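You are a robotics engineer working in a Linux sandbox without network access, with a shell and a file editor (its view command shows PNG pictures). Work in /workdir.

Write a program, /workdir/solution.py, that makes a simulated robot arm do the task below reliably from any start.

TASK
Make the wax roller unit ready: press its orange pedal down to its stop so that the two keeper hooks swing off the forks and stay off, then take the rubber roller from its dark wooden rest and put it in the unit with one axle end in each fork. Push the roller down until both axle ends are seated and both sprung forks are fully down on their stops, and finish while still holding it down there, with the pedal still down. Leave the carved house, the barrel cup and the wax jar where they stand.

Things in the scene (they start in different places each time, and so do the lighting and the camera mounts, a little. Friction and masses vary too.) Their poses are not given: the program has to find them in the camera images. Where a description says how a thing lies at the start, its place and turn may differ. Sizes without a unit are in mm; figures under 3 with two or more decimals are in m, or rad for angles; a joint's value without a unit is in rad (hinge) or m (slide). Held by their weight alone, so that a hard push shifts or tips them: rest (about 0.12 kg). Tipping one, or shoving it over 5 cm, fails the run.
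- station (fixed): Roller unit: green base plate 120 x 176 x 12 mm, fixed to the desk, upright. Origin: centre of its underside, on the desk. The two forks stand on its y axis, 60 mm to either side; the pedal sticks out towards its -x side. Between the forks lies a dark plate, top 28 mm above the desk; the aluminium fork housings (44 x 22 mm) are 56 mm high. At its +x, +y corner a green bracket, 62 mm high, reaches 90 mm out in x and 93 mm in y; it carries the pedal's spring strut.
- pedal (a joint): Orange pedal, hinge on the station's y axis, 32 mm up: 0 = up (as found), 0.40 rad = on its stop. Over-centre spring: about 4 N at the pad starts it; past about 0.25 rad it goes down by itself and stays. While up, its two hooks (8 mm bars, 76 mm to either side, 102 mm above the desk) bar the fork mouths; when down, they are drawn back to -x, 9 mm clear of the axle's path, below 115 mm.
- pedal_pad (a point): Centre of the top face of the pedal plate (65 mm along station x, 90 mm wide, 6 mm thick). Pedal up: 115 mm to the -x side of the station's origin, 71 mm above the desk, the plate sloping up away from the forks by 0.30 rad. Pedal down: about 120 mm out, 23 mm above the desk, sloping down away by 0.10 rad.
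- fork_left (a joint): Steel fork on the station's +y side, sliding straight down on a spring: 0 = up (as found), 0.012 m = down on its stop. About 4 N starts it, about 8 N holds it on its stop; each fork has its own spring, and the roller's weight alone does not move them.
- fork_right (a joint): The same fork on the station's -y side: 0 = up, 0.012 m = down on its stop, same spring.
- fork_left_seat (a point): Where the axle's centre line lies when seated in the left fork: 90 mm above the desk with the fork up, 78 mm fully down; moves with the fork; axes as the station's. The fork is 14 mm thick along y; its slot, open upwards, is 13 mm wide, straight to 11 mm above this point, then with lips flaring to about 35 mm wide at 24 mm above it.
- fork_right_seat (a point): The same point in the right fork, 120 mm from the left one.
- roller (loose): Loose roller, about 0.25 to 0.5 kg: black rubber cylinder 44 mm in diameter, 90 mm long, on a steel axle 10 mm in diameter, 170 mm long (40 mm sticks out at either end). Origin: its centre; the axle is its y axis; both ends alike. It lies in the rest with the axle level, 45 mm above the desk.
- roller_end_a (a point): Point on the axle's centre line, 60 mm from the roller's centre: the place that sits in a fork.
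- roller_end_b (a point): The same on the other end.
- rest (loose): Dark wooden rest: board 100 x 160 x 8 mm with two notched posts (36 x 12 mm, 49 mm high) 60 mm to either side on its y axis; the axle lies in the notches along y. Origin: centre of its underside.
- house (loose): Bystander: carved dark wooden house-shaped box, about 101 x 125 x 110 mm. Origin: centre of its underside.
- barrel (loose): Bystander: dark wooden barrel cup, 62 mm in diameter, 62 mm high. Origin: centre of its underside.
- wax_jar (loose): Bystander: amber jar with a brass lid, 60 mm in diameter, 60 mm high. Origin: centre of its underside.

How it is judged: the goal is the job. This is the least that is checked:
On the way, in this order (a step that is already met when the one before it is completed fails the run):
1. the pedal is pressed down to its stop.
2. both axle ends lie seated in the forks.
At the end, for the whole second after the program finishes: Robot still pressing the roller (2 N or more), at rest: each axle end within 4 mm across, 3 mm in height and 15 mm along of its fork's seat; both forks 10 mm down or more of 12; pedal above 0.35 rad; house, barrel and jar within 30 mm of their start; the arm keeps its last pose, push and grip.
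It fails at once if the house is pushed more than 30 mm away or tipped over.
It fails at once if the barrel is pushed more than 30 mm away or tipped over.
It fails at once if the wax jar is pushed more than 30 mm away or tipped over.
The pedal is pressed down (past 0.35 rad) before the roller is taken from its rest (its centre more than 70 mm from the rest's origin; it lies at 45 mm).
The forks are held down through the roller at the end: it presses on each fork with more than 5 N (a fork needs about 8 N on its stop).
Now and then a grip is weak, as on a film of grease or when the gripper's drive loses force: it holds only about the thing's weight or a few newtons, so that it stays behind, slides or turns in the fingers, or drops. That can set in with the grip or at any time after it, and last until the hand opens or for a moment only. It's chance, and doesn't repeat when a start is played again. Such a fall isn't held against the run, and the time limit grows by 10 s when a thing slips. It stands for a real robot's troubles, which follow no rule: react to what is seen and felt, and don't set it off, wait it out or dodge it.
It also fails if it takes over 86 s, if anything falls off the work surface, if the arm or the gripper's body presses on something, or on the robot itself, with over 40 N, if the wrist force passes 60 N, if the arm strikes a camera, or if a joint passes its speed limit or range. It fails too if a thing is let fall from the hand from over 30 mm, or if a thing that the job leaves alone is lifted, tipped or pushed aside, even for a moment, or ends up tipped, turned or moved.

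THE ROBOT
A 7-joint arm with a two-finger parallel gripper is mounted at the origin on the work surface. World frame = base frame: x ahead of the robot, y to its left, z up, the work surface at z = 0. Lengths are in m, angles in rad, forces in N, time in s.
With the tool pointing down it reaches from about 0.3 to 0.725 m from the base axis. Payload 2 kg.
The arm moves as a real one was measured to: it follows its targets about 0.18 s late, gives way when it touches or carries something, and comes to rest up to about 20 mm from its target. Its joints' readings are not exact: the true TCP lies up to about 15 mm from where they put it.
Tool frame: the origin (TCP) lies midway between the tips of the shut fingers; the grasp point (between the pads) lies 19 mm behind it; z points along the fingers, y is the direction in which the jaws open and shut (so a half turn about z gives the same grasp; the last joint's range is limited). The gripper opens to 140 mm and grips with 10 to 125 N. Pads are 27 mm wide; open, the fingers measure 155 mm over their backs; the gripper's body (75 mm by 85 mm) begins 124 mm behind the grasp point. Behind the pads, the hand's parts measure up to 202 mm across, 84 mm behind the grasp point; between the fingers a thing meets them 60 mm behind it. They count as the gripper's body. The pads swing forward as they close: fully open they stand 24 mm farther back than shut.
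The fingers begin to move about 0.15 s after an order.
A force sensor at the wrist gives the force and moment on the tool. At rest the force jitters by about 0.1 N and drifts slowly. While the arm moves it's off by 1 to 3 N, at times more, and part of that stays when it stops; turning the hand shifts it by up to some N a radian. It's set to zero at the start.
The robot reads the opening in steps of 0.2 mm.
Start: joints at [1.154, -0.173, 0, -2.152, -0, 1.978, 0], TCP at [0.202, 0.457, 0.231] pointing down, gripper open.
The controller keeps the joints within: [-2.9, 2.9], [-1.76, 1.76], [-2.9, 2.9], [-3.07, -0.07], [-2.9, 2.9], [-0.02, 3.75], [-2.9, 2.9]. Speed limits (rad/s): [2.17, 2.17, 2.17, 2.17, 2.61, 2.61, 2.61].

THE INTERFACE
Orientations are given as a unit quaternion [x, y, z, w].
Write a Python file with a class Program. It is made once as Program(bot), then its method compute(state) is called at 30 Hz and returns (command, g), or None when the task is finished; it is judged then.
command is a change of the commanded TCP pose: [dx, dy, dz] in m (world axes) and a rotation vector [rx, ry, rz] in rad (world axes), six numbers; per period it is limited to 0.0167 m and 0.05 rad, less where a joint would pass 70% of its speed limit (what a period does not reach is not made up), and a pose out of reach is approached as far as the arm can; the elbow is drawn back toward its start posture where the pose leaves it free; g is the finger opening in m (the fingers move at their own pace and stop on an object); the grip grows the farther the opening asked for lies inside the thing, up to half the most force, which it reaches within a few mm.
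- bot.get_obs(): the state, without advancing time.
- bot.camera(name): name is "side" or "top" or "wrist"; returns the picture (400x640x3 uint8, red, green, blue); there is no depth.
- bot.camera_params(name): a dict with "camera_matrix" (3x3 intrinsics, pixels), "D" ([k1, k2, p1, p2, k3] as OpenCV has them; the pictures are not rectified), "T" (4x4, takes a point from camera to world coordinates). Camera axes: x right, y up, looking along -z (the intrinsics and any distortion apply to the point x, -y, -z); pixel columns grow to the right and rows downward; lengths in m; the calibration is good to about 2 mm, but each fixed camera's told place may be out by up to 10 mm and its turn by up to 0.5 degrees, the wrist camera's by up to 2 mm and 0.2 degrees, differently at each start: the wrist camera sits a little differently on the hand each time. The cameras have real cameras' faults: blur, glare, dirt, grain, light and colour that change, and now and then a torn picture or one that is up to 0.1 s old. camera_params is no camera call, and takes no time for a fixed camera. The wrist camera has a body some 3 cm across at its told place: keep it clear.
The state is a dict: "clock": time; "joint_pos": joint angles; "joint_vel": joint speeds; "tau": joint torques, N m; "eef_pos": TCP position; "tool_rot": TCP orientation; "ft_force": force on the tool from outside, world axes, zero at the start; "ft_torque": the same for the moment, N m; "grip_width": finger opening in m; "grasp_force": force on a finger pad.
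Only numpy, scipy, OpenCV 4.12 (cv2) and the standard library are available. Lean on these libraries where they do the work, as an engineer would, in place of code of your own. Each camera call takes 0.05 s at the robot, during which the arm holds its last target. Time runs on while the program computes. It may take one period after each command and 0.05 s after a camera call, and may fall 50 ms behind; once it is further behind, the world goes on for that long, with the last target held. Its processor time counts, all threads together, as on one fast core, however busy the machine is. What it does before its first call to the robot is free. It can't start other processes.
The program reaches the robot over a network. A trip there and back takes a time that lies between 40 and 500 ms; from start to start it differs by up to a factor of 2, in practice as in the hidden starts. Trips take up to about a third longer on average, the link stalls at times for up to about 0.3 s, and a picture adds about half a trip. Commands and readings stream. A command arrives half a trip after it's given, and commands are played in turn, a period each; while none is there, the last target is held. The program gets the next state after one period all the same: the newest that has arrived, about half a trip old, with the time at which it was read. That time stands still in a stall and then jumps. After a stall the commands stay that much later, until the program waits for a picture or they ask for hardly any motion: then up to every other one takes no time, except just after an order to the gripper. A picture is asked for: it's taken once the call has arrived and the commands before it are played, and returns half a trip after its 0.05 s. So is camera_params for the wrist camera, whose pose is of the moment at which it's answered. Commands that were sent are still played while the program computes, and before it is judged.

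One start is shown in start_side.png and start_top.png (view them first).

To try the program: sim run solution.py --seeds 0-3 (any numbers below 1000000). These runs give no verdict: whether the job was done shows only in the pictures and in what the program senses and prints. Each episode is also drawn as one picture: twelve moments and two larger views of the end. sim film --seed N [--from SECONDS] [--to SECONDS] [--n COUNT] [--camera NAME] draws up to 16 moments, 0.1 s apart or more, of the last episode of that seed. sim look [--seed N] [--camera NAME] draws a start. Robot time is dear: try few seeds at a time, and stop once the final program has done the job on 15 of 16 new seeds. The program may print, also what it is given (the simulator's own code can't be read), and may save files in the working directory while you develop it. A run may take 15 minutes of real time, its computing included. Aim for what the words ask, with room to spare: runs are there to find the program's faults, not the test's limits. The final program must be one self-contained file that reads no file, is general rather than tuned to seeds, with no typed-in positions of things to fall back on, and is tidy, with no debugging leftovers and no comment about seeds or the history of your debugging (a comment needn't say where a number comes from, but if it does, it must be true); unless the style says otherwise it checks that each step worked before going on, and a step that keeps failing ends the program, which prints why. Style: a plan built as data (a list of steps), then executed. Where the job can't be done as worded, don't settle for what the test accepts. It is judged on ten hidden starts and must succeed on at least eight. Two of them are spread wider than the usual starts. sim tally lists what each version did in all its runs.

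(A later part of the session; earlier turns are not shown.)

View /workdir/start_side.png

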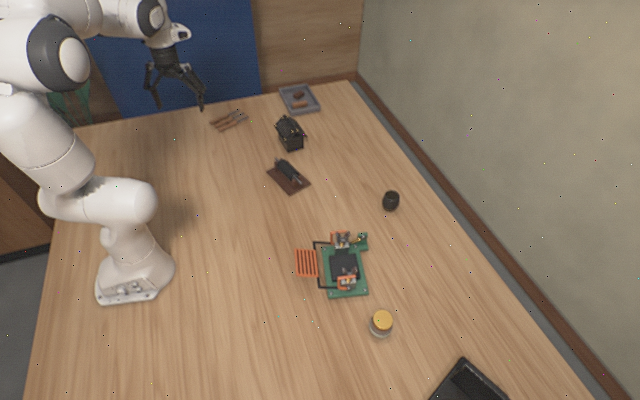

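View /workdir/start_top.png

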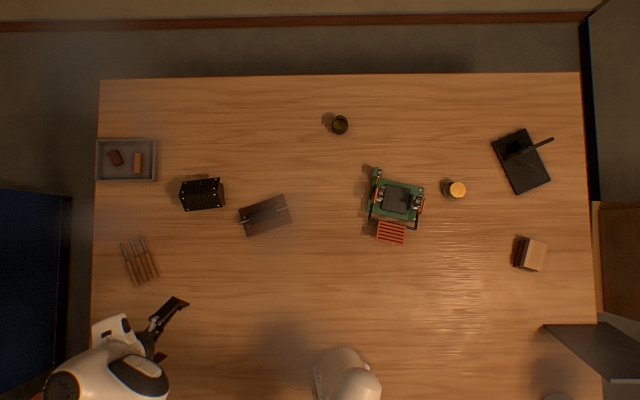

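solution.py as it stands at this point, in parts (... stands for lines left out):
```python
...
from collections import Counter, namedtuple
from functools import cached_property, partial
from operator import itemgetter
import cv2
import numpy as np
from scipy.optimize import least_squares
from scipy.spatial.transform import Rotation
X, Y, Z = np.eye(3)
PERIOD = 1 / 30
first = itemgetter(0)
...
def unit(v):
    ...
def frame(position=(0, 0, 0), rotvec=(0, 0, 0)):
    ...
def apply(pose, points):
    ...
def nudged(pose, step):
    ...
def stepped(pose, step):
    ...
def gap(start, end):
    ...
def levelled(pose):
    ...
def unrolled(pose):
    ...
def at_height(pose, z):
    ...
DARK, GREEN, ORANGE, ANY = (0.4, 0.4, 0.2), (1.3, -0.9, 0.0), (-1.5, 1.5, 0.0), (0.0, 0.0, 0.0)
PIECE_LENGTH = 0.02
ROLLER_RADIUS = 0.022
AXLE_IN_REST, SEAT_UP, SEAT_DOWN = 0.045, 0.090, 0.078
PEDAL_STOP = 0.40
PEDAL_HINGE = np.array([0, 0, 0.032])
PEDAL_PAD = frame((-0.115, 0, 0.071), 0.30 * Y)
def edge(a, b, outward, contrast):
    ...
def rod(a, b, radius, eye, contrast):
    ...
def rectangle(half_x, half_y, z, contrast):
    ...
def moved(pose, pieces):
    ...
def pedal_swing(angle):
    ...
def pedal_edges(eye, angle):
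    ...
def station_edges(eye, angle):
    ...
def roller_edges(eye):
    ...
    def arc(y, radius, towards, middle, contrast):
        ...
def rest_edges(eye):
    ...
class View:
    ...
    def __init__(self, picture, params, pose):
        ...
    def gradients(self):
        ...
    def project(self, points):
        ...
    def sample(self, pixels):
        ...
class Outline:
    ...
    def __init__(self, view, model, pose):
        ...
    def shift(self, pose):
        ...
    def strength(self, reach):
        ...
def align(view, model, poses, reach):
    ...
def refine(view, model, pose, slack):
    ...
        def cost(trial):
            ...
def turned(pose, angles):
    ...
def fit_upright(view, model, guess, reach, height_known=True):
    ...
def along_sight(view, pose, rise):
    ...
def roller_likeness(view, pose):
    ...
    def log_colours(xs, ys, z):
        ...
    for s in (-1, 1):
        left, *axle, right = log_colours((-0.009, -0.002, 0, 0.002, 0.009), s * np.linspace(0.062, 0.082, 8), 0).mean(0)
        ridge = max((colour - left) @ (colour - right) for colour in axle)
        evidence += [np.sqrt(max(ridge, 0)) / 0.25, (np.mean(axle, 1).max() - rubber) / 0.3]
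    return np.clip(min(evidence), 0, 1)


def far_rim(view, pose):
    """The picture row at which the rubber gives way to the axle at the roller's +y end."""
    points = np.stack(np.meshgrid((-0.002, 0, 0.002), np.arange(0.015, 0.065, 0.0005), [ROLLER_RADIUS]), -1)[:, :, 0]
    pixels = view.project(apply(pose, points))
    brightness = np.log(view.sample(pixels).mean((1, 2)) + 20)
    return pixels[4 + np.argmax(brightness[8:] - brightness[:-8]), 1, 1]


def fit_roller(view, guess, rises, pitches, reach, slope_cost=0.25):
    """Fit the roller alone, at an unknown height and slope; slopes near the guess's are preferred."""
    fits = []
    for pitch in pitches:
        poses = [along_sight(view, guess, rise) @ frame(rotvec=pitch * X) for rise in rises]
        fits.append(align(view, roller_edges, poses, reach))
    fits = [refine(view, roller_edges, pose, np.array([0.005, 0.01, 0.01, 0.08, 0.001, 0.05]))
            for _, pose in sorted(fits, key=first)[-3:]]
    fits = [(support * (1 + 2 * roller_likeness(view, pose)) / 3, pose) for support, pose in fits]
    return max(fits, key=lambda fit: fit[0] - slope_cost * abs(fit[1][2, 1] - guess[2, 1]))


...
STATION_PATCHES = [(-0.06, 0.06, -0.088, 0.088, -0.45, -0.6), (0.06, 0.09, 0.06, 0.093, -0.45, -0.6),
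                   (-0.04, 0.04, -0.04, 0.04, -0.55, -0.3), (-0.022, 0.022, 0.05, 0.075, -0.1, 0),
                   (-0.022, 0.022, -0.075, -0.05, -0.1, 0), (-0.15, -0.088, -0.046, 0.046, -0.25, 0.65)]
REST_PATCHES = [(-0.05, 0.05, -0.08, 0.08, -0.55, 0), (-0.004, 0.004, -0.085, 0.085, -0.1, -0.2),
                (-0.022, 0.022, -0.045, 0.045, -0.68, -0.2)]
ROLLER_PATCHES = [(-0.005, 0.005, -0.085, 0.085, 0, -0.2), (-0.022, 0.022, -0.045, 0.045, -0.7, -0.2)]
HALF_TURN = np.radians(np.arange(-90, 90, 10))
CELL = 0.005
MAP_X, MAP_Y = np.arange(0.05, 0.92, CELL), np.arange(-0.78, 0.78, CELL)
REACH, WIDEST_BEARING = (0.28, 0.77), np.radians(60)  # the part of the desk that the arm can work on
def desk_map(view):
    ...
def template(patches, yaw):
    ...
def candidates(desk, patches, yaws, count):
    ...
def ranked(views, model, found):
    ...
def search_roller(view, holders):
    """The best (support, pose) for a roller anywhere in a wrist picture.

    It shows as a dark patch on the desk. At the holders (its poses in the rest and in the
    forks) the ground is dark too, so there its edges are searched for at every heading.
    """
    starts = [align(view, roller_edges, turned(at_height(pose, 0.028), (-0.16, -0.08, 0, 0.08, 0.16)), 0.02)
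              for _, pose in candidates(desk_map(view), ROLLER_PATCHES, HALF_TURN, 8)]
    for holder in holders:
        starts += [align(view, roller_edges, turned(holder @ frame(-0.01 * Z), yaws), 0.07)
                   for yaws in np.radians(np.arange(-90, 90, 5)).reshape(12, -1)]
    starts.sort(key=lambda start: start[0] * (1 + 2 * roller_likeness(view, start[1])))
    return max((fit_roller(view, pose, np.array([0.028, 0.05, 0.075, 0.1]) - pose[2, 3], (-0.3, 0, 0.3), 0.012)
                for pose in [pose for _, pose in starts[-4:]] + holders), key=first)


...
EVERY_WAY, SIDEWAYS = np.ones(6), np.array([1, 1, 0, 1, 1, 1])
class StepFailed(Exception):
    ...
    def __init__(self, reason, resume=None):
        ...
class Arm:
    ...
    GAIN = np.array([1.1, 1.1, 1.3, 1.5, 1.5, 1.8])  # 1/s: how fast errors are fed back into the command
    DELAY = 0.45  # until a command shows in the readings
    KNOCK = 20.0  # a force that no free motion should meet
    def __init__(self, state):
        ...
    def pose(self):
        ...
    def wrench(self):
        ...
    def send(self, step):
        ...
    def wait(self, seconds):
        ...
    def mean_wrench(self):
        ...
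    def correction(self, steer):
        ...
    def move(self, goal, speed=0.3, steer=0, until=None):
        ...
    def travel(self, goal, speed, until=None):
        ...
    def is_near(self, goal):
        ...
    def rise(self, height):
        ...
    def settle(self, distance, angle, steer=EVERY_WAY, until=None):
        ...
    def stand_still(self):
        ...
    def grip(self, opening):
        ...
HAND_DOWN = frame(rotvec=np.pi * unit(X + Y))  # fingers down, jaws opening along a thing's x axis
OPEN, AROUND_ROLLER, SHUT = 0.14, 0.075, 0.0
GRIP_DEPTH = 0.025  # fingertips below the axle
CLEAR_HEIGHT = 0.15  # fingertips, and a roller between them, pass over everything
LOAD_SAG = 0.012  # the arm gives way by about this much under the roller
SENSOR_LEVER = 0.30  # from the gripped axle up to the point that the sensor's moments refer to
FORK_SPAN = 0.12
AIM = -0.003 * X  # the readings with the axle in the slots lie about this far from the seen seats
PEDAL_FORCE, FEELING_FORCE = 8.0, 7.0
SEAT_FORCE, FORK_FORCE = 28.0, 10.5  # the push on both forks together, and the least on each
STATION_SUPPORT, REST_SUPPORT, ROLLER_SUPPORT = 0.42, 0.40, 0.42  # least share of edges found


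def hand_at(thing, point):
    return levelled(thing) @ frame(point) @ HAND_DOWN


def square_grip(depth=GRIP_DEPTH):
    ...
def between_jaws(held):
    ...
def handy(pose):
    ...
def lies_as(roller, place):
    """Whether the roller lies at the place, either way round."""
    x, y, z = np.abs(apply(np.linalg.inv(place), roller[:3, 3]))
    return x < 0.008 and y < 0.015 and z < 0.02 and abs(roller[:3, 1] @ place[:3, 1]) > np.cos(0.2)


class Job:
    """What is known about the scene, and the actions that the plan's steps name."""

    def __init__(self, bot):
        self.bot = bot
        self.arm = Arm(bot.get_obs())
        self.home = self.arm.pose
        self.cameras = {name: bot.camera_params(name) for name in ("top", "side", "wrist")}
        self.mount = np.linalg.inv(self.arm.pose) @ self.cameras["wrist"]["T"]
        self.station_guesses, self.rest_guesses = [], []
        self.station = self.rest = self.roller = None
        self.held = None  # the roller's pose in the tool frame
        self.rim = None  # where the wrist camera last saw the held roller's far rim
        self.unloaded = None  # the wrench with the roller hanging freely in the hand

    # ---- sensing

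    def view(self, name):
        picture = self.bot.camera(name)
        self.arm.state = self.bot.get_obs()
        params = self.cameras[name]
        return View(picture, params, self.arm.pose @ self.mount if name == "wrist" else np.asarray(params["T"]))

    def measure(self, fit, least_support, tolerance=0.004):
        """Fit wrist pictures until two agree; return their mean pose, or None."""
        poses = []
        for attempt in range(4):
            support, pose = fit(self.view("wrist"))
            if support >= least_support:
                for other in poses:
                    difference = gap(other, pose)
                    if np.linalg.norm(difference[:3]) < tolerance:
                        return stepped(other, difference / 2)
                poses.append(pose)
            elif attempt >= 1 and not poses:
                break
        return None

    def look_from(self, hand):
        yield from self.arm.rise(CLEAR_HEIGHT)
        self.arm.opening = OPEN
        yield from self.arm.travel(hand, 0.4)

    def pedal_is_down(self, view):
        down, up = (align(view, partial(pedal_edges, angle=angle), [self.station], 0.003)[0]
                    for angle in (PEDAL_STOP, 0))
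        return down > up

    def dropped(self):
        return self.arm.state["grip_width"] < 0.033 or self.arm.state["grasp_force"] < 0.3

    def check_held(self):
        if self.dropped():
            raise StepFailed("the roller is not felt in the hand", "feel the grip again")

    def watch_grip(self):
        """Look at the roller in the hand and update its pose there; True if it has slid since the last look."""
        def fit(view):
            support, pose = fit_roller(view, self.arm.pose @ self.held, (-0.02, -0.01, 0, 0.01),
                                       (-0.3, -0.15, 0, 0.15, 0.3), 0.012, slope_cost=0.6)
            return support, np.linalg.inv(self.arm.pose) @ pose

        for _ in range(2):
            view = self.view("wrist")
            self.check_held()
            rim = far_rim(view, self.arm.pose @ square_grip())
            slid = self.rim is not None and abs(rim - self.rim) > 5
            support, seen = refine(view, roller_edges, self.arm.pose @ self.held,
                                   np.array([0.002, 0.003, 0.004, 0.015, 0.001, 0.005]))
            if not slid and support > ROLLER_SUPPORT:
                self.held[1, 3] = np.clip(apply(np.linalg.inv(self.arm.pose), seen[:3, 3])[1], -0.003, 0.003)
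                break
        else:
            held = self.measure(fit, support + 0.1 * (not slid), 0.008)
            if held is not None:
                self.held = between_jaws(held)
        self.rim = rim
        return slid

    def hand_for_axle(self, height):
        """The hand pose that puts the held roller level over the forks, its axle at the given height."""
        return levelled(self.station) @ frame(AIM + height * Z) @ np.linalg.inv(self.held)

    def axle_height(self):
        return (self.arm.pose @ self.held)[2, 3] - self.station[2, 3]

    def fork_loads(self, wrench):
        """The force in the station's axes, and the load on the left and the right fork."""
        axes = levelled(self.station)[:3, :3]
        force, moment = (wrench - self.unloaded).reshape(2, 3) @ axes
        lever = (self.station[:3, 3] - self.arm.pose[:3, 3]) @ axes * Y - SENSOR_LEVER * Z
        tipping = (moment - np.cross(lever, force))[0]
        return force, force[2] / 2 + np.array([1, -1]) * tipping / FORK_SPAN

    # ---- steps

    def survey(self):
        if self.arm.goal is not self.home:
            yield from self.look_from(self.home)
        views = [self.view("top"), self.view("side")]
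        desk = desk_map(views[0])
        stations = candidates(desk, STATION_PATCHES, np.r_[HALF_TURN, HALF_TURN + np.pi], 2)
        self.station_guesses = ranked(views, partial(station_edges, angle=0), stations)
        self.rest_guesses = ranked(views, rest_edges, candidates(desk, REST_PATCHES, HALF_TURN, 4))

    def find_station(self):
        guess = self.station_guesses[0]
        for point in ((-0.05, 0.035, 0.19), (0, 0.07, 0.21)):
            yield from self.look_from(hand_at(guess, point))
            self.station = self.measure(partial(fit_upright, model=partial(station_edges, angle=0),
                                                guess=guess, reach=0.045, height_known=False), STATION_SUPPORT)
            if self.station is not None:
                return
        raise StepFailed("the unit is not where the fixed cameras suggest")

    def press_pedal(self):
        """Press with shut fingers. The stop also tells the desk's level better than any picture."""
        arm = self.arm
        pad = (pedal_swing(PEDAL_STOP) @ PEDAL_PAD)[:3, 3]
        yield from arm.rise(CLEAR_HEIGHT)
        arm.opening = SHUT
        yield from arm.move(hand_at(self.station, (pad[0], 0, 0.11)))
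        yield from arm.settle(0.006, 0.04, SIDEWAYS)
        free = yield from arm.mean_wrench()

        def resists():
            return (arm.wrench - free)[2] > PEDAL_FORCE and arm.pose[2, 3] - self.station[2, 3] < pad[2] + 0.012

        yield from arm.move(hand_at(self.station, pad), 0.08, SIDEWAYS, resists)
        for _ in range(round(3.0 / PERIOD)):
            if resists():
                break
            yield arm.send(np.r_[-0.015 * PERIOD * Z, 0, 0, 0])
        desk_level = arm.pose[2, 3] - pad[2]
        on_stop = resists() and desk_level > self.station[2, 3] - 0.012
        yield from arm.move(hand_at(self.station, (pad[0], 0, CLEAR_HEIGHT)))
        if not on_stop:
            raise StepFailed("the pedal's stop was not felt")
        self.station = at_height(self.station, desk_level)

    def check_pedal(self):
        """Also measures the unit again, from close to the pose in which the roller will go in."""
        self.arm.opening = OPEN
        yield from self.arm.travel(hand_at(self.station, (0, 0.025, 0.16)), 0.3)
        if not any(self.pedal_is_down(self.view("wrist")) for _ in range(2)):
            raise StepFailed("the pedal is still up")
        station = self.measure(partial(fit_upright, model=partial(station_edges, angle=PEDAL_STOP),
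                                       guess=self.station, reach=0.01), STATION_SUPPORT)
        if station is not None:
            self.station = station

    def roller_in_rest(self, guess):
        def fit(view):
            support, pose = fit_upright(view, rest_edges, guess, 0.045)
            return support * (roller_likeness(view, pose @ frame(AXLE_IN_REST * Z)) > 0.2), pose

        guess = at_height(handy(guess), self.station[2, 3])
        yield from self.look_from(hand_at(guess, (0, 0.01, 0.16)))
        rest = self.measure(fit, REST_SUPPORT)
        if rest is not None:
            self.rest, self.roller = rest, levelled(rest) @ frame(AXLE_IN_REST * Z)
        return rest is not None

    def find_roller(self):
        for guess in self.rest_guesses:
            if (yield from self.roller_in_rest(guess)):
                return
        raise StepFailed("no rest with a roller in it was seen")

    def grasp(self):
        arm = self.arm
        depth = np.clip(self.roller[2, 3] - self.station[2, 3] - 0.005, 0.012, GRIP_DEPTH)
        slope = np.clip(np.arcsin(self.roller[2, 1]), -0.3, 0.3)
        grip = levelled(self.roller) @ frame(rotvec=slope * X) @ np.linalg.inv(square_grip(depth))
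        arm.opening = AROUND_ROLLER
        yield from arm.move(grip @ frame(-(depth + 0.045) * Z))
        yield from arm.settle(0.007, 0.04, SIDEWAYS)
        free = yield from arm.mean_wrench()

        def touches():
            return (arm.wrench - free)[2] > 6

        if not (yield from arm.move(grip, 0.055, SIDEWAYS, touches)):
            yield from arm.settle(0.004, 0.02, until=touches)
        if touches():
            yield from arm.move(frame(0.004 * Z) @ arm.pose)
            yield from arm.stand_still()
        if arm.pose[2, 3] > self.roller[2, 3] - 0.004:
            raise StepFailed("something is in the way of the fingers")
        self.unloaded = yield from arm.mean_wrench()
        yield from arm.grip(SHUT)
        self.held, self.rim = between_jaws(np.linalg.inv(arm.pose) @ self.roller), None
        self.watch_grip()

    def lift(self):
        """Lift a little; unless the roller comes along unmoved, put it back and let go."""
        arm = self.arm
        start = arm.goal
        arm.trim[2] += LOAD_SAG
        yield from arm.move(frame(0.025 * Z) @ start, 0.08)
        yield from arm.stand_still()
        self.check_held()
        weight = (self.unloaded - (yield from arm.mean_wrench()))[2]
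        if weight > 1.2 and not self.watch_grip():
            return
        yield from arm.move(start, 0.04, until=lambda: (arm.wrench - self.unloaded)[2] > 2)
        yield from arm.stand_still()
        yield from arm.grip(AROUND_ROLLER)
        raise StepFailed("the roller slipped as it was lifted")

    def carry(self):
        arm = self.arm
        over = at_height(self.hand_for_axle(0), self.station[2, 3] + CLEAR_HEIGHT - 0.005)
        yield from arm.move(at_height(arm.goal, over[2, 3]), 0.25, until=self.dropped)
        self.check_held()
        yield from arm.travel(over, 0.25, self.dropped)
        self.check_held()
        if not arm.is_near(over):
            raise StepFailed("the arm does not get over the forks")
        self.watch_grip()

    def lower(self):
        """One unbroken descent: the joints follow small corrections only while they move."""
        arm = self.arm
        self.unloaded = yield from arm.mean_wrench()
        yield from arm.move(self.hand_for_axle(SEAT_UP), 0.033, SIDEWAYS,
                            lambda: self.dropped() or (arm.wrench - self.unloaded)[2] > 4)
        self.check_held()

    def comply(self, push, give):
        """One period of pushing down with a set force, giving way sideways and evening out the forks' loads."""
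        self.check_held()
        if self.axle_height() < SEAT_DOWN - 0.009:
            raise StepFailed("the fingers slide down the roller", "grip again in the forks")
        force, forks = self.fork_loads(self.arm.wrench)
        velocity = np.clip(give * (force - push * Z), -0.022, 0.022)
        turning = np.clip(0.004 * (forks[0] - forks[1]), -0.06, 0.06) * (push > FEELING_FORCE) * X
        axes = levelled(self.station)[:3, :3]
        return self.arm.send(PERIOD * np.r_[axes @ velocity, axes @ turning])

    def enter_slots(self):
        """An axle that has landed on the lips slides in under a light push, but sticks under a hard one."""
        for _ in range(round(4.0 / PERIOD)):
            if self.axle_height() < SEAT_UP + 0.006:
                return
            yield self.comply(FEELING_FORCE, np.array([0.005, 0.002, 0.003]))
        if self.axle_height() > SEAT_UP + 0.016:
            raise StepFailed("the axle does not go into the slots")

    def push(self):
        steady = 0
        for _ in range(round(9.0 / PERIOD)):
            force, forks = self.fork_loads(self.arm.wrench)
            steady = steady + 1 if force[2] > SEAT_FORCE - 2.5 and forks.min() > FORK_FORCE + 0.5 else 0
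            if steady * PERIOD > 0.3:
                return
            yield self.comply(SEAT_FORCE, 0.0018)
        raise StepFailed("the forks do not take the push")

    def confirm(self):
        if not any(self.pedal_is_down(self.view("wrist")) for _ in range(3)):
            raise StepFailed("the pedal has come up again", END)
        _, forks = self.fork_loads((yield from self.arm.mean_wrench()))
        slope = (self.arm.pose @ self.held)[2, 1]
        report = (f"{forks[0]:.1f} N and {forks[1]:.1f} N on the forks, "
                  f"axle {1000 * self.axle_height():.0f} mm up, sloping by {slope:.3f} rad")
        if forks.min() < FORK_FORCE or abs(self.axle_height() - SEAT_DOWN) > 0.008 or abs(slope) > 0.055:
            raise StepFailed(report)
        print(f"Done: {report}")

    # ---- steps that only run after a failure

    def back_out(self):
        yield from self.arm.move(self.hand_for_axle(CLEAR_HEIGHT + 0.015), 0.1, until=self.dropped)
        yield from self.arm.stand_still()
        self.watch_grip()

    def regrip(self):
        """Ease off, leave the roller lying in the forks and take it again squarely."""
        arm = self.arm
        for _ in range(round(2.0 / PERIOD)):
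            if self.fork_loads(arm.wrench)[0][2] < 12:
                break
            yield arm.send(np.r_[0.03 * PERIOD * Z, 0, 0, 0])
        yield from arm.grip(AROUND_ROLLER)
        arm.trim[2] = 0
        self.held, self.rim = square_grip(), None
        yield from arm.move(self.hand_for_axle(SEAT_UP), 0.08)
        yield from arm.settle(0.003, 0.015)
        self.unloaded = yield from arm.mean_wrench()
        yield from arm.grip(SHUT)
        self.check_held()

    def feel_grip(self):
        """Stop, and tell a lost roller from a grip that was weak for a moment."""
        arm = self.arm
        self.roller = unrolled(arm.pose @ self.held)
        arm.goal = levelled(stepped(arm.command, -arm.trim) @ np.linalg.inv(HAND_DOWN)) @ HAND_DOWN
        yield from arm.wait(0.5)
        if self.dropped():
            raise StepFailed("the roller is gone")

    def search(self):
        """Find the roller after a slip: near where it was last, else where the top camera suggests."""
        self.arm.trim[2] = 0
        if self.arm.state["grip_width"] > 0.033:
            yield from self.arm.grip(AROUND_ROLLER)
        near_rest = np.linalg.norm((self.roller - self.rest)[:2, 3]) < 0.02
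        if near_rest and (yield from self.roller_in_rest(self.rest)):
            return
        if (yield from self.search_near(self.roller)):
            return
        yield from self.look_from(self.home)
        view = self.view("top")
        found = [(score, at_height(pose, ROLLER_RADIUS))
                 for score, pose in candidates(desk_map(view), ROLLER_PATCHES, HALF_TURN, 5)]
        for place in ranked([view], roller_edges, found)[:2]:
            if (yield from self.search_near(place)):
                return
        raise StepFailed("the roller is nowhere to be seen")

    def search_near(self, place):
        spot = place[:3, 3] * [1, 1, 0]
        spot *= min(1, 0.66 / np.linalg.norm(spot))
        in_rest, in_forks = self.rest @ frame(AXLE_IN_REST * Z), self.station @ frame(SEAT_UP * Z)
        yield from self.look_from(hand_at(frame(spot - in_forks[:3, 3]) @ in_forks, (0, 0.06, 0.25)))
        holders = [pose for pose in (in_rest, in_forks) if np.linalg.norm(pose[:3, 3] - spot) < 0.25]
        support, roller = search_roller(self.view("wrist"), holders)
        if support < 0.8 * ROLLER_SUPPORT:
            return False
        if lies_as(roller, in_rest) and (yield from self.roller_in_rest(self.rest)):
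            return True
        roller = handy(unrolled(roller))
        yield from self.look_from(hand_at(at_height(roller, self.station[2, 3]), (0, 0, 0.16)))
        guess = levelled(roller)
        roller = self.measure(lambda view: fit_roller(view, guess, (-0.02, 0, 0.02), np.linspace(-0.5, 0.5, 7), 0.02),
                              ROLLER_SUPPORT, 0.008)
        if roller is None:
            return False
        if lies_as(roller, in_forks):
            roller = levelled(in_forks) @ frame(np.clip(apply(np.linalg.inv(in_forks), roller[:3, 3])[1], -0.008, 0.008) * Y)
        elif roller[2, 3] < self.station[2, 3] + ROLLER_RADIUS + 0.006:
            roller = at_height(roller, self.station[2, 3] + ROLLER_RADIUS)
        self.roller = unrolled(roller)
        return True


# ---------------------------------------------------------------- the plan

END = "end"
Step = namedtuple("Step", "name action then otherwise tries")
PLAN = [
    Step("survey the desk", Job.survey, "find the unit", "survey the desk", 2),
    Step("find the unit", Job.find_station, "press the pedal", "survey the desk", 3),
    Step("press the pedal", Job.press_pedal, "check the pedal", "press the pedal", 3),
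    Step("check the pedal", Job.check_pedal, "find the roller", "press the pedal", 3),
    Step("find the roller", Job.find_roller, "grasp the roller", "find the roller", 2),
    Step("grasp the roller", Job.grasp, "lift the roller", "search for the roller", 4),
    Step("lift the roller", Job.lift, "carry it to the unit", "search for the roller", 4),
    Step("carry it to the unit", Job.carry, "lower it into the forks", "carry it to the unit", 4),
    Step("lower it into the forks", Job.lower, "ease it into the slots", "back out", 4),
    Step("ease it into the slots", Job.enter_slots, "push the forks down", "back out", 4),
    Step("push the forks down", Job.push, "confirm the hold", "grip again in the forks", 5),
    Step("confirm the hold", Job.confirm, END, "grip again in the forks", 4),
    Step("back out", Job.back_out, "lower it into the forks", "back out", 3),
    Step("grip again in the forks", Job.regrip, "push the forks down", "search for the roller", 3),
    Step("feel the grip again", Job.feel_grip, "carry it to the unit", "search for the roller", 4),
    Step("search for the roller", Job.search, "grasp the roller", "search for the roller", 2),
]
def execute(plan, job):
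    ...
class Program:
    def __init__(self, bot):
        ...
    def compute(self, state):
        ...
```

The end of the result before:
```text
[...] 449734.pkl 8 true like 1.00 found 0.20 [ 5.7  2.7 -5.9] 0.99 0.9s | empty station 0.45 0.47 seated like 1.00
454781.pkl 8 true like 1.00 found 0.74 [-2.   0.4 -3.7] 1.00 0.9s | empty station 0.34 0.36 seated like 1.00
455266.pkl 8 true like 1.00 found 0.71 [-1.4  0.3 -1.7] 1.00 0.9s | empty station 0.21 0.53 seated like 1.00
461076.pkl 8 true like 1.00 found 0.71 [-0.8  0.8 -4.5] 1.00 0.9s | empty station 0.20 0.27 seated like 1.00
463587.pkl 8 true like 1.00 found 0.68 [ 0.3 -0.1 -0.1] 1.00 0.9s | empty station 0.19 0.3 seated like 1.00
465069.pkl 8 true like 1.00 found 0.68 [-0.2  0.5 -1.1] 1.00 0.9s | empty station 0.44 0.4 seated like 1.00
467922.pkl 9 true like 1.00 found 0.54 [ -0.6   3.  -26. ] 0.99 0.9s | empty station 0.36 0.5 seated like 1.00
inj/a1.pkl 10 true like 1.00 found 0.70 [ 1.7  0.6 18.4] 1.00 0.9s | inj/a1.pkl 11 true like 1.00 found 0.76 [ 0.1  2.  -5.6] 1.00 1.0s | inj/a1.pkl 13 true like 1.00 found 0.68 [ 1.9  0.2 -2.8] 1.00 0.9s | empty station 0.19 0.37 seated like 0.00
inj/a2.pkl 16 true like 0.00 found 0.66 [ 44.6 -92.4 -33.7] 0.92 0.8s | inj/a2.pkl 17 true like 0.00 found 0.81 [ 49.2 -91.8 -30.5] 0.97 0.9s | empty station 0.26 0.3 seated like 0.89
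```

```bash
cd /workdir; python3 - <<'E'
s=open('solution.py').read()
def sub(a,b,new):
    global s
    i=s.index(a); j=s.index(b,i) if b else len(s); s=s[:i]+new+s[j:]
def rep(a,b):
    global s
    assert a in s,a; s=s.replace(a,b)
rep("= 0.42, 0.40, 0.42","= 0.42, 0.35, 0.46")
rep("if self.arm.goal is not self.home:","if not self.arm.is_near(self.home):")
rep("def far_rim",'''def credit(view, support, pose):
    """A roller fit's support, marked down if the picture does not look like a roller there."""
    return support * (1 + 2 * roller_likeness(view, pose)) / 3


def far_rim''')
rep("(support * (1 + 2 * roller_likeness(view, pose)) / 3, pose) for","(credit(view, support, pose), pose) for")
rep("start[0] * (1 + 2 * roller_likeness(view, start[1]))","credit(view, *start)")
rep("support * (roller_likeness(view, pose @ frame(AXLE_IN_REST * Z)) > 0.2), pose","credit(view, support, pose @ frame(AXLE_IN_REST * Z)), pose")
sub("        guess = at_height(handy","    def find_roller",'''        guess = at_height(handy(guess), self.station[2, 3])
        for point in viewpoints:
            yield from self.look_from(hand_at(guess, point))
            rest = self.measure(fit, REST_SUPPORT)
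            if rest is not None:
                self.rest, self.roller = rest, levelled(rest) @ frame(AXLE_IN_REST * Z)
                return True
        return False

''')
rep("def roller_in_rest(self, guess):\n","def roller_in_rest(self, guess, viewpoints=((0, 0.01, 0.16),)):\n        \"\"\"Look for the rest near the guess; True if it is there with the roller in it.\"\"\"\n")
rep("self.roller_in_rest(guess))","self.roller_in_rest(guess, ((0, 0.01, 0.16), (-0.04, 0.05, 0.17))))")
rep('''Job.find_roller, "grasp the roller", "find the roller", 2)''','''Job.find_roller, "grasp the roller", "survey the desk again", 2)''')
rep('''    Step("back out",''','''    # Reached only after a failure:
    Step("survey the desk again", Job.survey, "find the roller", END, 1),
    Step("back out",''')
rep("        if weight > 1.2 and not self.watch_grip():",'        if weight > 1.2 and arm.state["grasp_force"] > FIRM_GRIP and not self.watch_grip():')
rep("PEDAL_FORCE, FEELING_FORCE = 8.0, 7.0","PEDAL_FORCE, FEELING_FORCE, FIRM_GRIP = 8.0, 7.0, 30.0")
rep('"the roller slipped as it was lifted"','"the grip is too weak"')
rep('''        self.check_held()
        self.watch_grip()

    def regrip''','''        self.watch_grip()

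    def regrip''') if False else None
open('solution.py','w').write(s)
E
sed -n '/^# -* the arm/,$p' solution.py; awk 'length>120' solution.py
```

```text
# ---------------------------------------------------------------- the arm

EVERY_WAY, SIDEWAYS = np.ones(6), np.array([1, 1, 0, 1, 1, 1])


class StepFailed(Exception):
    """A step's check failed. resume names the step to go on with, if not the plan's usual one."""

    def __init__(self, reason, resume=None):
        super().__init__(reason)
        self.resume = resume


class Arm:
    """Motions are generators that yield one command per period."""

    GAIN = np.array([1.1, 1.1, 1.3, 1.5, 1.5, 1.8])  # 1/s: how fast errors are fed back into the command
    DELAY = 0.45  # until a command shows in the readings
    KNOCK = 20.0  # a force that no free motion should meet

    def __init__(self, state):
        self.state = state
        self.command = self.goal = self.pose
        self.trim = np.zeros(6)  # by how much the command must lead the goal for the arm to get there
        self.opening = state["grip_width"]

    @property
    def pose(self):
        return frame(self.state["eef_pos"], Rotation.from_quat(self.state["tool_rot"]).as_rotvec())

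    @property
    def wrench(self):
        return np.r_[self.state["ft_force"], self.state["ft_torque"]]

    def send(self, step):
        self.command = stepped(self.command, step)
        return step

    def wait(self, seconds):
        for _ in range(round(seconds / PERIOD)):
            yield np.zeros(6)

    def mean_wrench(self):
        readings = []
        for idle in self.wait(0.2):
            yield idle
            readings.append(self.wrench)
        return np.mean(readings, 0)

    def correction(self, steer):
        step = steer * self.GAIN * PERIOD * gap(self.pose, self.goal).clip(-0.03, 0.03)
        bounded = np.clip(self.trim + step, -0.05, 0.05)
        step, self.trim = bounded - self.trim, bounded
        return step

    def move(self, goal, speed=0.3, steer=0, until=None):
        """Go straight to the goal, feeding back the freedoms marked in steer; True if until() ended it."""
        self.goal = goal
        limit = self.KNOCK + np.linalg.norm(self.wrench[:3])
        way = gap(self.command, stepped(goal, self.trim))
        seconds = 1.5 * max(np.linalg.norm(way[:3]) / speed, np.linalg.norm(way[3:]) / 1.1, 0.25)
        t = np.linspace(0, 1, int(seconds / PERIOD) + 2)
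        for share in np.diff(t * t * (3 - 2 * t)):
            if until and until():
                return True
            if np.linalg.norm(self.wrench[:3]) > limit and way[2] < 0.01:
                raise StepFailed("the hand ran into something")
            yield self.send(share * way + self.correction(steer))
        return False

    def travel(self, goal, speed, until=None):
        """Move and come to rest. Far out, the controller may cut commands short; then go the rest of the way."""
        for _ in range(2):
            if (yield from self.move(goal, speed, until=until)):
                return
            yield from self.stand_still()
            if self.is_near(goal):
                return
            self.command, speed = stepped(self.pose, self.trim), speed / 2

    def is_near(self, goal):
        error = gap(self.pose, goal)
        return np.linalg.norm(error[:3]) < 0.025 and np.linalg.norm(error[3:]) < 0.1

    def rise(self, height):
        if self.pose[2, 3] < height - 0.015:
            yield from self.move(at_height(self.goal, height))

    def settle(self, distance, angle, steer=EVERY_WAY, until=None):
        """Steer until the readings agree with the goal in the marked freedoms."""
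        calm = 0
        for tick in range(round(3.0 / PERIOD)):
            error = steer * gap(self.pose, self.goal)
            calm = calm + 1 if np.linalg.norm(error[:3]) < distance and np.linalg.norm(error[3:]) < angle else 0
            if tick * PERIOD < self.DELAY:
                yield np.zeros(6)
            elif calm > 3 or until and until():
                return
            else:
                yield self.send(self.correction(steer))
        if np.linalg.norm(error[:3]) > distance + 0.004:
            raise StepFailed("the arm does not get to its goal")

    def stand_still(self):
        yield from self.wait(self.DELAY)
        for idle in self.wait(1.5):
            if np.abs(self.state["joint_vel"]).max() < 0.012:
                return
            yield idle

    def grip(self, opening):
        """Set the opening and wait until the fingers have stopped."""
        self.opening = opening
        yield from self.wait(self.DELAY + 0.15)
        history = []
        for idle in self.wait(2.0):
            now, width = self.state["clock"], self.state["grip_width"]
            stopped = any(now - then > 0.12 and abs(width - before) < 0.0005 for then, before in history)
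            if stopped and (abs(width - opening) < 0.005 or self.state["grasp_force"] > 1):
                return
            history.append((now, width))
            yield idle


# ---------------------------------------------------------------- the job

HAND_DOWN = frame(rotvec=np.pi * unit(X + Y))  # fingers down, jaws opening along a thing's x axis
OPEN, AROUND_ROLLER, SHUT = 0.14, 0.075, 0.0
GRIP_DEPTH = 0.025  # fingertips below the axle
CLEAR_HEIGHT = 0.15  # fingertips, and a roller between them, pass over everything
LOAD_SAG = 0.012  # the arm gives way by about this much under the roller
SENSOR_LEVER = 0.30  # from the gripped axle up to the point that the sensor's moments refer to
FORK_SPAN = 0.12
AIM = -0.003 * X  # the readings with the axle in the slots lie about this far from the seen seats
PEDAL_FORCE, FEELING_FORCE, FIRM_GRIP = 8.0, 7.0, 30.0
SEAT_FORCE, FORK_FORCE = 28.0, 10.5  # the push on both forks together, and the least on each
STATION_SUPPORT, REST_SUPPORT, ROLLER_SUPPORT = 0.42, 0.35, 0.46  # least share of edges found


def hand_at(thing, point):
    return levelled(thing) @ frame(point) @ HAND_DOWN


def square_grip(depth=GRIP_DEPTH):
    """The pose in the tool frame of a roller gripped level and in its middle."""
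    return np.linalg.inv(HAND_DOWN) @ frame(depth * Z)


def between_jaws(held):
    """A pose in the tool frame, centred and straightened as the closing jaws do."""
    return frame(held[:3, 3] * [1, 0, 1], gap(square_grip(), held)[4] * Y) @ square_grip(0)


def handy(pose):
    """A roller's or rest's pose, turned end for end if that keeps the last joint off its limit."""
    heading = np.arctan2(-pose[0, 1], pose[1, 1]) - np.arctan2(pose[1, 3], pose[0, 3])
    return pose if np.cos(heading + np.radians(28)) > 0 else pose @ frame(rotvec=np.pi * Z)


def lies_as(roller, place):
    """Whether the roller lies at the place, either way round."""
    x, y, z = np.abs(apply(np.linalg.inv(place), roller[:3, 3]))
    return x < 0.008 and y < 0.015 and z < 0.02 and abs(roller[:3, 1] @ place[:3, 1]) > np.cos(0.2)


class Job:
    """What is known about the scene, and the actions that the plan's steps name."""

    def __init__(self, bot):
        self.bot = bot
        self.arm = Arm(bot.get_obs())
        self.home = self.arm.pose
        self.cameras = {name: bot.camera_params(name) for name in ("top", "side", "wrist")}
        self.mount = np.linalg.inv(self.arm.pose) @ self.cameras["wrist"]["T"]
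        self.station_guesses, self.rest_guesses = [], []
        self.station = self.rest = self.roller = None
        self.held = None  # the roller's pose in the tool frame
        self.rim = None  # where the wrist camera last saw the held roller's far rim
        self.unloaded = None  # the wrench with the roller hanging freely in the hand

    # ---- sensing

    def view(self, name):
        picture = self.bot.camera(name)
        self.arm.state = self.bot.get_obs()
        params = self.cameras[name]
        return View(picture, params, self.arm.pose @ self.mount if name == "wrist" else np.asarray(params["T"]))

    def measure(self, fit, least_support, tolerance=0.004):
        """Fit wrist pictures until two agree; return their mean pose, or None."""
        poses = []
        for attempt in range(4):
            support, pose = fit(self.view("wrist"))
            if support >= least_support:
                for other in poses:
                    difference = gap(other, pose)
                    if np.linalg.norm(difference[:3]) < tolerance:
                        return stepped(other, difference / 2)
                poses.append(pose)
            elif attempt >= 1 and not poses:
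                break
        return None

    def look_from(self, hand):
        yield from self.arm.rise(CLEAR_HEIGHT)
        self.arm.opening = OPEN
        yield from self.arm.travel(hand, 0.4)

    def pedal_is_down(self, view):
        down, up = (align(view, partial(pedal_edges, angle=angle), [self.station], 0.003)[0]
                    for angle in (PEDAL_STOP, 0))
        return down > up

    def dropped(self):
        return self.arm.state["grip_width"] < 0.033 or self.arm.state["grasp_force"] < 0.3

    def check_held(self):
        if self.dropped():
            raise StepFailed("the roller is not felt in the hand", "feel the grip again")

    def watch_grip(self):
        """Look at the roller in the hand and update its pose there; True if it has slid since the last look."""
        def fit(view):
            support, pose = fit_roller(view, self.arm.pose @ self.held, (-0.02, -0.01, 0, 0.01),
                                       (-0.3, -0.15, 0, 0.15, 0.3), 0.012, slope_cost=0.6)
            return support, np.linalg.inv(self.arm.pose) @ pose

        for _ in range(2):
            view = self.view("wrist")
            self.check_held()
            rim = far_rim(view, self.arm.pose @ square_grip())
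            slid = self.rim is not None and abs(rim - self.rim) > 5
            support, seen = refine(view, roller_edges, self.arm.pose @ self.held,
                                   np.array([0.002, 0.003, 0.004, 0.015, 0.001, 0.005]))
            if not slid and support > ROLLER_SUPPORT:
                self.held[1, 3] = np.clip(apply(np.linalg.inv(self.arm.pose), seen[:3, 3])[1], -0.003, 0.003)
                break
        else:
            held = self.measure(fit, support + 0.1 * (not slid), 0.008)
            if held is not None:
                self.held = between_jaws(held)
        self.rim = rim
        return slid

    def hand_for_axle(self, height):
        """The hand pose that puts the held roller level over the forks, its axle at the given height."""
        return levelled(self.station) @ frame(AIM + height * Z) @ np.linalg.inv(self.held)

    def axle_height(self):
        return (self.arm.pose @ self.held)[2, 3] - self.station[2, 3]

    def fork_loads(self, wrench):
        """The force in the station's axes, and the load on the left and the right fork."""
        axes = levelled(self.station)[:3, :3]
        force, moment = (wrench - self.unloaded).reshape(2, 3) @ axes
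        lever = (self.station[:3, 3] - self.arm.pose[:3, 3]) @ axes * Y - SENSOR_LEVER * Z
        tipping = (moment - np.cross(lever, force))[0]
        return force, force[2] / 2 + np.array([1, -1]) * tipping / FORK_SPAN

    # ---- steps

    def survey(self):
        if not self.arm.is_near(self.home):
            yield from self.look_from(self.home)
        views = [self.view("top"), self.view("side")]
        desk = desk_map(views[0])
        stations = candidates(desk, STATION_PATCHES, np.r_[HALF_TURN, HALF_TURN + np.pi], 2)
        self.station_guesses = ranked(views, partial(station_edges, angle=0), stations)
        self.rest_guesses = ranked(views, rest_edges, candidates(desk, REST_PATCHES, HALF_TURN, 4))

    def find_station(self):
        guess = self.station_guesses[0]
        for point in ((-0.05, 0.035, 0.19), (0, 0.07, 0.21)):
            yield from self.look_from(hand_at(guess, point))
            self.station = self.measure(partial(fit_upright, model=partial(station_edges, angle=0),
                                                guess=guess, reach=0.045, height_known=False), STATION_SUPPORT)
            if self.station is not None:
                return
        raise StepFailed("the unit is not where the fixed cameras suggest")

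    def press_pedal(self):
        """Press with shut fingers. The stop also tells the desk's level better than any picture."""
        arm = self.arm
        pad = (pedal_swing(PEDAL_STOP) @ PEDAL_PAD)[:3, 3]
        yield from arm.rise(CLEAR_HEIGHT)
        arm.opening = SHUT
        yield from arm.move(hand_at(self.station, (pad[0], 0, 0.11)))
        yield from arm.settle(0.006, 0.04, SIDEWAYS)
        free = yield from arm.mean_wrench()

        def resists():
            return (arm.wrench - free)[2] > PEDAL_FORCE and arm.pose[2, 3] - self.station[2, 3] < pad[2] + 0.012

        yield from arm.move(hand_at(self.station, pad), 0.08, SIDEWAYS, resists)
        for _ in range(round(3.0 / PERIOD)):
            if resists():
                break
            yield arm.send(np.r_[-0.015 * PERIOD * Z, 0, 0, 0])
        desk_level = arm.pose[2, 3] - pad[2]
        on_stop = resists() and desk_level > self.station[2, 3] - 0.012
        yield from arm.move(hand_at(self.station, (pad[0], 0, CLEAR_HEIGHT)))
        if not on_stop:
            raise StepFailed("the pedal's stop was not felt")
        self.station = at_height(self.station, desk_level)

    def check_pedal(self):
        """Also measures the unit again, from close to the pose in which the roller will go in."""
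        self.arm.opening = OPEN
        yield from self.arm.travel(hand_at(self.station, (0, 0.025, 0.16)), 0.3)
        if not any(self.pedal_is_down(self.view("wrist")) for _ in range(2)):
            raise StepFailed("the pedal is still up")
        station = self.measure(partial(fit_upright, model=partial(station_edges, angle=PEDAL_STOP),
                                       guess=self.station, reach=0.01), STATION_SUPPORT)
        if station is not None:
            self.station = station

    def roller_in_rest(self, guess, viewpoints=((0, 0.01, 0.16),)):
        """Look for the rest near the guess; True if it is there with the roller in it."""
        def fit(view):
            support, pose = fit_upright(view, rest_edges, guess, 0.045)
            return credit(view, support, pose @ frame(AXLE_IN_REST * Z)), pose

        guess = at_height(handy(guess), self.station[2, 3])
        for point in viewpoints:
            yield from self.look_from(hand_at(guess, point))
            rest = self.measure(fit, REST_SUPPORT)
            if rest is not None:
                self.rest, self.roller = rest, levelled(rest) @ frame(AXLE_IN_REST * Z)
                return True
        return False

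    def find_roller(self):
        for guess in self.rest_guesses:
            if (yield from self.roller_in_rest(guess, ((0, 0.01, 0.16), (-0.04, 0.05, 0.17)))):
                return
        raise StepFailed("no rest with a roller in it was seen")

    def grasp(self):
        arm = self.arm
        depth = np.clip(self.roller[2, 3] - self.station[2, 3] - 0.005, 0.012, GRIP_DEPTH)
        slope = np.clip(np.arcsin(self.roller[2, 1]), -0.3, 0.3)
        grip = levelled(self.roller) @ frame(rotvec=slope * X) @ np.linalg.inv(square_grip(depth))
        arm.opening = AROUND_ROLLER
        yield from arm.move(grip @ frame(-(depth + 0.045) * Z))
        yield from arm.settle(0.007, 0.04, SIDEWAYS)
        free = yield from arm.mean_wrench()

        def touches():
            return (arm.wrench - free)[2] > 6

        if not (yield from arm.move(grip, 0.055, SIDEWAYS, touches)):
            yield from arm.settle(0.004, 0.02, until=touches)
        if touches():
            yield from arm.move(frame(0.004 * Z) @ arm.pose)
            yield from arm.stand_still()
        if arm.pose[2, 3] > self.roller[2, 3] - 0.004:
            raise StepFailed("something is in the way of the fingers")
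        self.unloaded = yield from arm.mean_wrench()
        yield from arm.grip(SHUT)
        self.held, self.rim = between_jaws(np.linalg.inv(arm.pose) @ self.roller), None
        self.watch_grip()

    def lift(self):
        """Lift a little; unless the roller comes along unmoved, put it back and let go."""
        arm = self.arm
        start = arm.goal
        arm.trim[2] += LOAD_SAG
        yield from arm.move(frame(0.025 * Z) @ start, 0.08)
        yield from arm.stand_still()
        self.check_held()
        weight = (self.unloaded - (yield from arm.mean_wrench()))[2]
        if weight > 1.2 and arm.state["grasp_force"] > FIRM_GRIP and not self.watch_grip():
            return
        yield from arm.move(start, 0.04, until=lambda: (arm.wrench - self.unloaded)[2] > 2)
        yield from arm.stand_still()
        yield from arm.grip(AROUND_ROLLER)
        raise StepFailed("the grip is too weak")

    def carry(self):
        arm = self.arm
        over = at_height(self.hand_for_axle(0), self.station[2, 3] + CLEAR_HEIGHT - 0.005)
        yield from arm.move(at_height(arm.goal, over[2, 3]), 0.25, until=self.dropped)
        self.check_held()
        yield from arm.travel(over, 0.25, self.dropped)
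        self.check_held()
        if not arm.is_near(over):
            raise StepFailed("the arm does not get over the forks")
        self.watch_grip()

    def lower(self):
        """One unbroken descent: the joints follow small corrections only while they move."""
        arm = self.arm
        self.unloaded = yield from arm.mean_wrench()
        yield from arm.move(self.hand_for_axle(SEAT_UP), 0.033, SIDEWAYS,
                            lambda: self.dropped() or (arm.wrench - self.unloaded)[2] > 4)
        self.check_held()

    def comply(self, push, give):
        """One period of pushing down with a set force, giving way sideways and evening out the forks' loads."""
        self.check_held()
        if self.axle_height() < SEAT_DOWN - 0.009:
            raise StepFailed("the fingers slide down the roller", "grip again in the forks")
        force, forks = self.fork_loads(self.arm.wrench)
        velocity = np.clip(give * (force - push * Z), -0.022, 0.022)
        turning = np.clip(0.004 * (forks[0] - forks[1]), -0.06, 0.06) * (push > FEELING_FORCE) * X
        axes = levelled(self.station)[:3, :3]
        return self.arm.send(PERIOD * np.r_[axes @ velocity, axes @ turning])

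    def enter_slots(self):
        """An axle that has landed on the lips slides in under a light push, but sticks under a hard one."""
        for _ in range(round(4.0 / PERIOD)):
            if self.axle_height() < SEAT_UP + 0.006:
                return
            yield self.comply(FEELING_FORCE, np.array([0.005, 0.002, 0.003]))
        if self.axle_height() > SEAT_UP + 0.016:
            raise StepFailed("the axle does not go into the slots")

    def push(self):
        steady = 0
        for _ in range(round(9.0 / PERIOD)):
            force, forks = self.fork_loads(self.arm.wrench)
            steady = steady + 1 if force[2] > SEAT_FORCE - 2.5 and forks.min() > FORK_FORCE + 0.5 else 0
            if steady * PERIOD > 0.3:
                return
            yield self.comply(SEAT_FORCE, 0.0018)
        raise StepFailed("the forks do not take the push")

    def confirm(self):
        if not any(self.pedal_is_down(self.view("wrist")) for _ in range(3)):
            raise StepFailed("the pedal has come up again", END)
        _, forks = self.fork_loads((yield from self.arm.mean_wrench()))
        slope = (self.arm.pose @ self.held)[2, 1]
        report = (f"{forks[0]:.1f} N and {forks[1]:.1f} N on the forks, "
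                  f"axle {1000 * self.axle_height():.0f} mm up, sloping by {slope:.3f} rad")
        if forks.min() < FORK_FORCE or abs(self.axle_height() - SEAT_DOWN) > 0.008 or abs(slope) > 0.055:
            raise StepFailed(report)
        print(f"Done: {report}")

    # ---- steps that only run after a failure

    def back_out(self):
        yield from self.arm.move(self.hand_for_axle(CLEAR_HEIGHT + 0.015), 0.1, until=self.dropped)
        yield from self.arm.stand_still()
        self.watch_grip()

    def regrip(self):
        """Ease off, leave the roller lying in the forks and take it again squarely."""
        arm = self.arm
        for _ in range(round(2.0 / PERIOD)):
            if self.fork_loads(arm.wrench)[0][2] < 12:
                break
            yield arm.send(np.r_[0.03 * PERIOD * Z, 0, 0, 0])
        yield from arm.grip(AROUND_ROLLER)
        arm.trim[2] = 0
        self.held, self.rim = square_grip(), None
        yield from arm.move(self.hand_for_axle(SEAT_UP), 0.08)
        yield from arm.settle(0.003, 0.015)
        self.unloaded = yield from arm.mean_wrench()
        yield from arm.grip(SHUT)
        self.check_held()

    def feel_grip(self):
        """Stop, and tell a lost roller from a grip that was weak for a moment."""
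        arm = self.arm
        self.roller = unrolled(arm.pose @ self.held)
        arm.goal = levelled(stepped(arm.command, -arm.trim) @ np.linalg.inv(HAND_DOWN)) @ HAND_DOWN
        yield from arm.wait(0.5)
        if self.dropped():
            raise StepFailed("the roller is gone")

    def search(self):
        """Find the roller after a slip: near where it was last, else where the top camera suggests."""
        self.arm.trim[2] = 0
        if self.arm.state["grip_width"] > 0.033:
            yield from self.arm.grip(AROUND_ROLLER)
        near_rest = np.linalg.norm((self.roller - self.rest)[:2, 3]) < 0.02
        if near_rest and (yield from self.roller_in_rest(self.rest)):
            return
        if (yield from self.search_near(self.roller)):
            return
        yield from self.look_from(self.home)
        view = self.view("top")
        found = [(score, at_height(pose, ROLLER_RADIUS))
                 for score, pose in candidates(desk_map(view), ROLLER_PATCHES, HALF_TURN, 5)]
        for place in ranked([view], roller_edges, found)[:2]:
            if (yield from self.search_near(place)):
                return
        raise StepFailed("the roller is nowhere to be seen")

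    def search_near(self, place):
        spot = place[:3, 3] * [1, 1, 0]
        spot *= min(1, 0.66 / np.linalg.norm(spot))
        in_rest, in_forks = self.rest @ frame(AXLE_IN_REST * Z), self.station @ frame(SEAT_UP * Z)
        yield from self.look_from(hand_at(frame(spot - in_forks[:3, 3]) @ in_forks, (0, 0.06, 0.25)))
        holders = [pose for pose in (in_rest, in_forks) if np.linalg.norm(pose[:3, 3] - spot) < 0.25]
        support, roller = search_roller(self.view("wrist"), holders)
        if support < 0.8 * ROLLER_SUPPORT:
            return False
        if lies_as(roller, in_rest) and (yield from self.roller_in_rest(self.rest)):
            return True
        roller = handy(unrolled(roller))
        yield from self.look_from(hand_at(at_height(roller, self.station[2, 3]), (0, 0, 0.16)))
        guess = levelled(roller)
        roller = self.measure(lambda view: fit_roller(view, guess, (-0.02, 0, 0.02), np.linspace(-0.5, 0.5, 7), 0.02),
                              ROLLER_SUPPORT, 0.008)
        if roller is None:
            return False
        if lies_as(roller, in_forks):
            roller = levelled(in_forks) @ frame(np.clip(apply(np.linalg.inv(in_forks), roller[:3, 3])[1], -0.008, 0.008) * Y)
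        elif roller[2, 3] < self.station[2, 3] + ROLLER_RADIUS + 0.006:
            roller = at_height(roller, self.station[2, 3] + ROLLER_RADIUS)
        self.roller = unrolled(roller)
        return True


# ---------------------------------------------------------------- the plan

END = "end"
Step = namedtuple("Step", "name action then otherwise tries")
PLAN = [
    Step("survey the desk", Job.survey, "find the unit", "survey the desk", 2),
    Step("find the unit", Job.find_station, "press the pedal", "survey the desk", 3),
    Step("press the pedal", Job.press_pedal, "check the pedal", "press the pedal", 3),
    Step("check the pedal", Job.check_pedal, "find the roller", "press the pedal", 3),
    Step("find the roller", Job.find_roller, "grasp the roller", "survey the desk again", 2),
    Step("grasp the roller", Job.grasp, "lift the roller", "search for the roller", 4),
    Step("lift the roller", Job.lift, "carry it to the unit", "search for the roller", 4),
    Step("carry it to the unit", Job.carry, "lower it into the forks", "carry it to the unit", 4),
    Step("lower it into the forks", Job.lower, "ease it into the slots", "back out", 4),
    Step("ease it into the slots", Job.enter_slots, "push the forks down", "back out", 4),
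    Step("push the forks down", Job.push, "confirm the hold", "grip again in the forks", 5),
    Step("confirm the hold", Job.confirm, END, "grip again in the forks", 4),
    # Reached only after a failure:
    Step("survey the desk again", Job.survey, "find the roller", END, 1),
    Step("back out", Job.back_out, "lower it into the forks", "back out", 3),
    Step("grip again in the forks", Job.regrip, "push the forks down", "search for the roller", 3),
    Step("feel the grip again", Job.feel_grip, "carry it to the unit", "search for the roller", 4),
    Step("search for the roller", Job.search, "grasp the roller", "search for the roller", 2),
]


def execute(plan, job):
    """Run the plan from its first step; a step that has failed as often as it may ends the run."""
    steps, failures = {step.name: step for step in plan}, Counter()
    name = plan[0].name
    while name != END:
        step = steps[name]
        print(f"{job.arm.state['clock']:5.1f} s: {name}")
        try:
            yield from step.action(job)
            name = step.then
        except StepFailed as failure:
            failures[name] += 1
            print(f"Failed to {name}: {failure}")
            name = failure.resume or step.otherwise
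            if name == END or failures[step.name] >= step.tries:
                print(f"Giving up, the job is not done: {failure}")
                return


class Program:
    def __init__(self, bot):
        self.job = Job(bot)
        self.commands = execute(PLAN, self.job)

    def compute(self, state):
        self.job.arm.state = state
        command = next(self.commands, None)
        return None if command is None else (command, self.job.arm.opening)
            roller = levelled(in_forks) @ frame(np.clip(apply(np.linalg.inv(in_forks), roller[:3, 3])[1], -0.008, 0.008) * Y)
```

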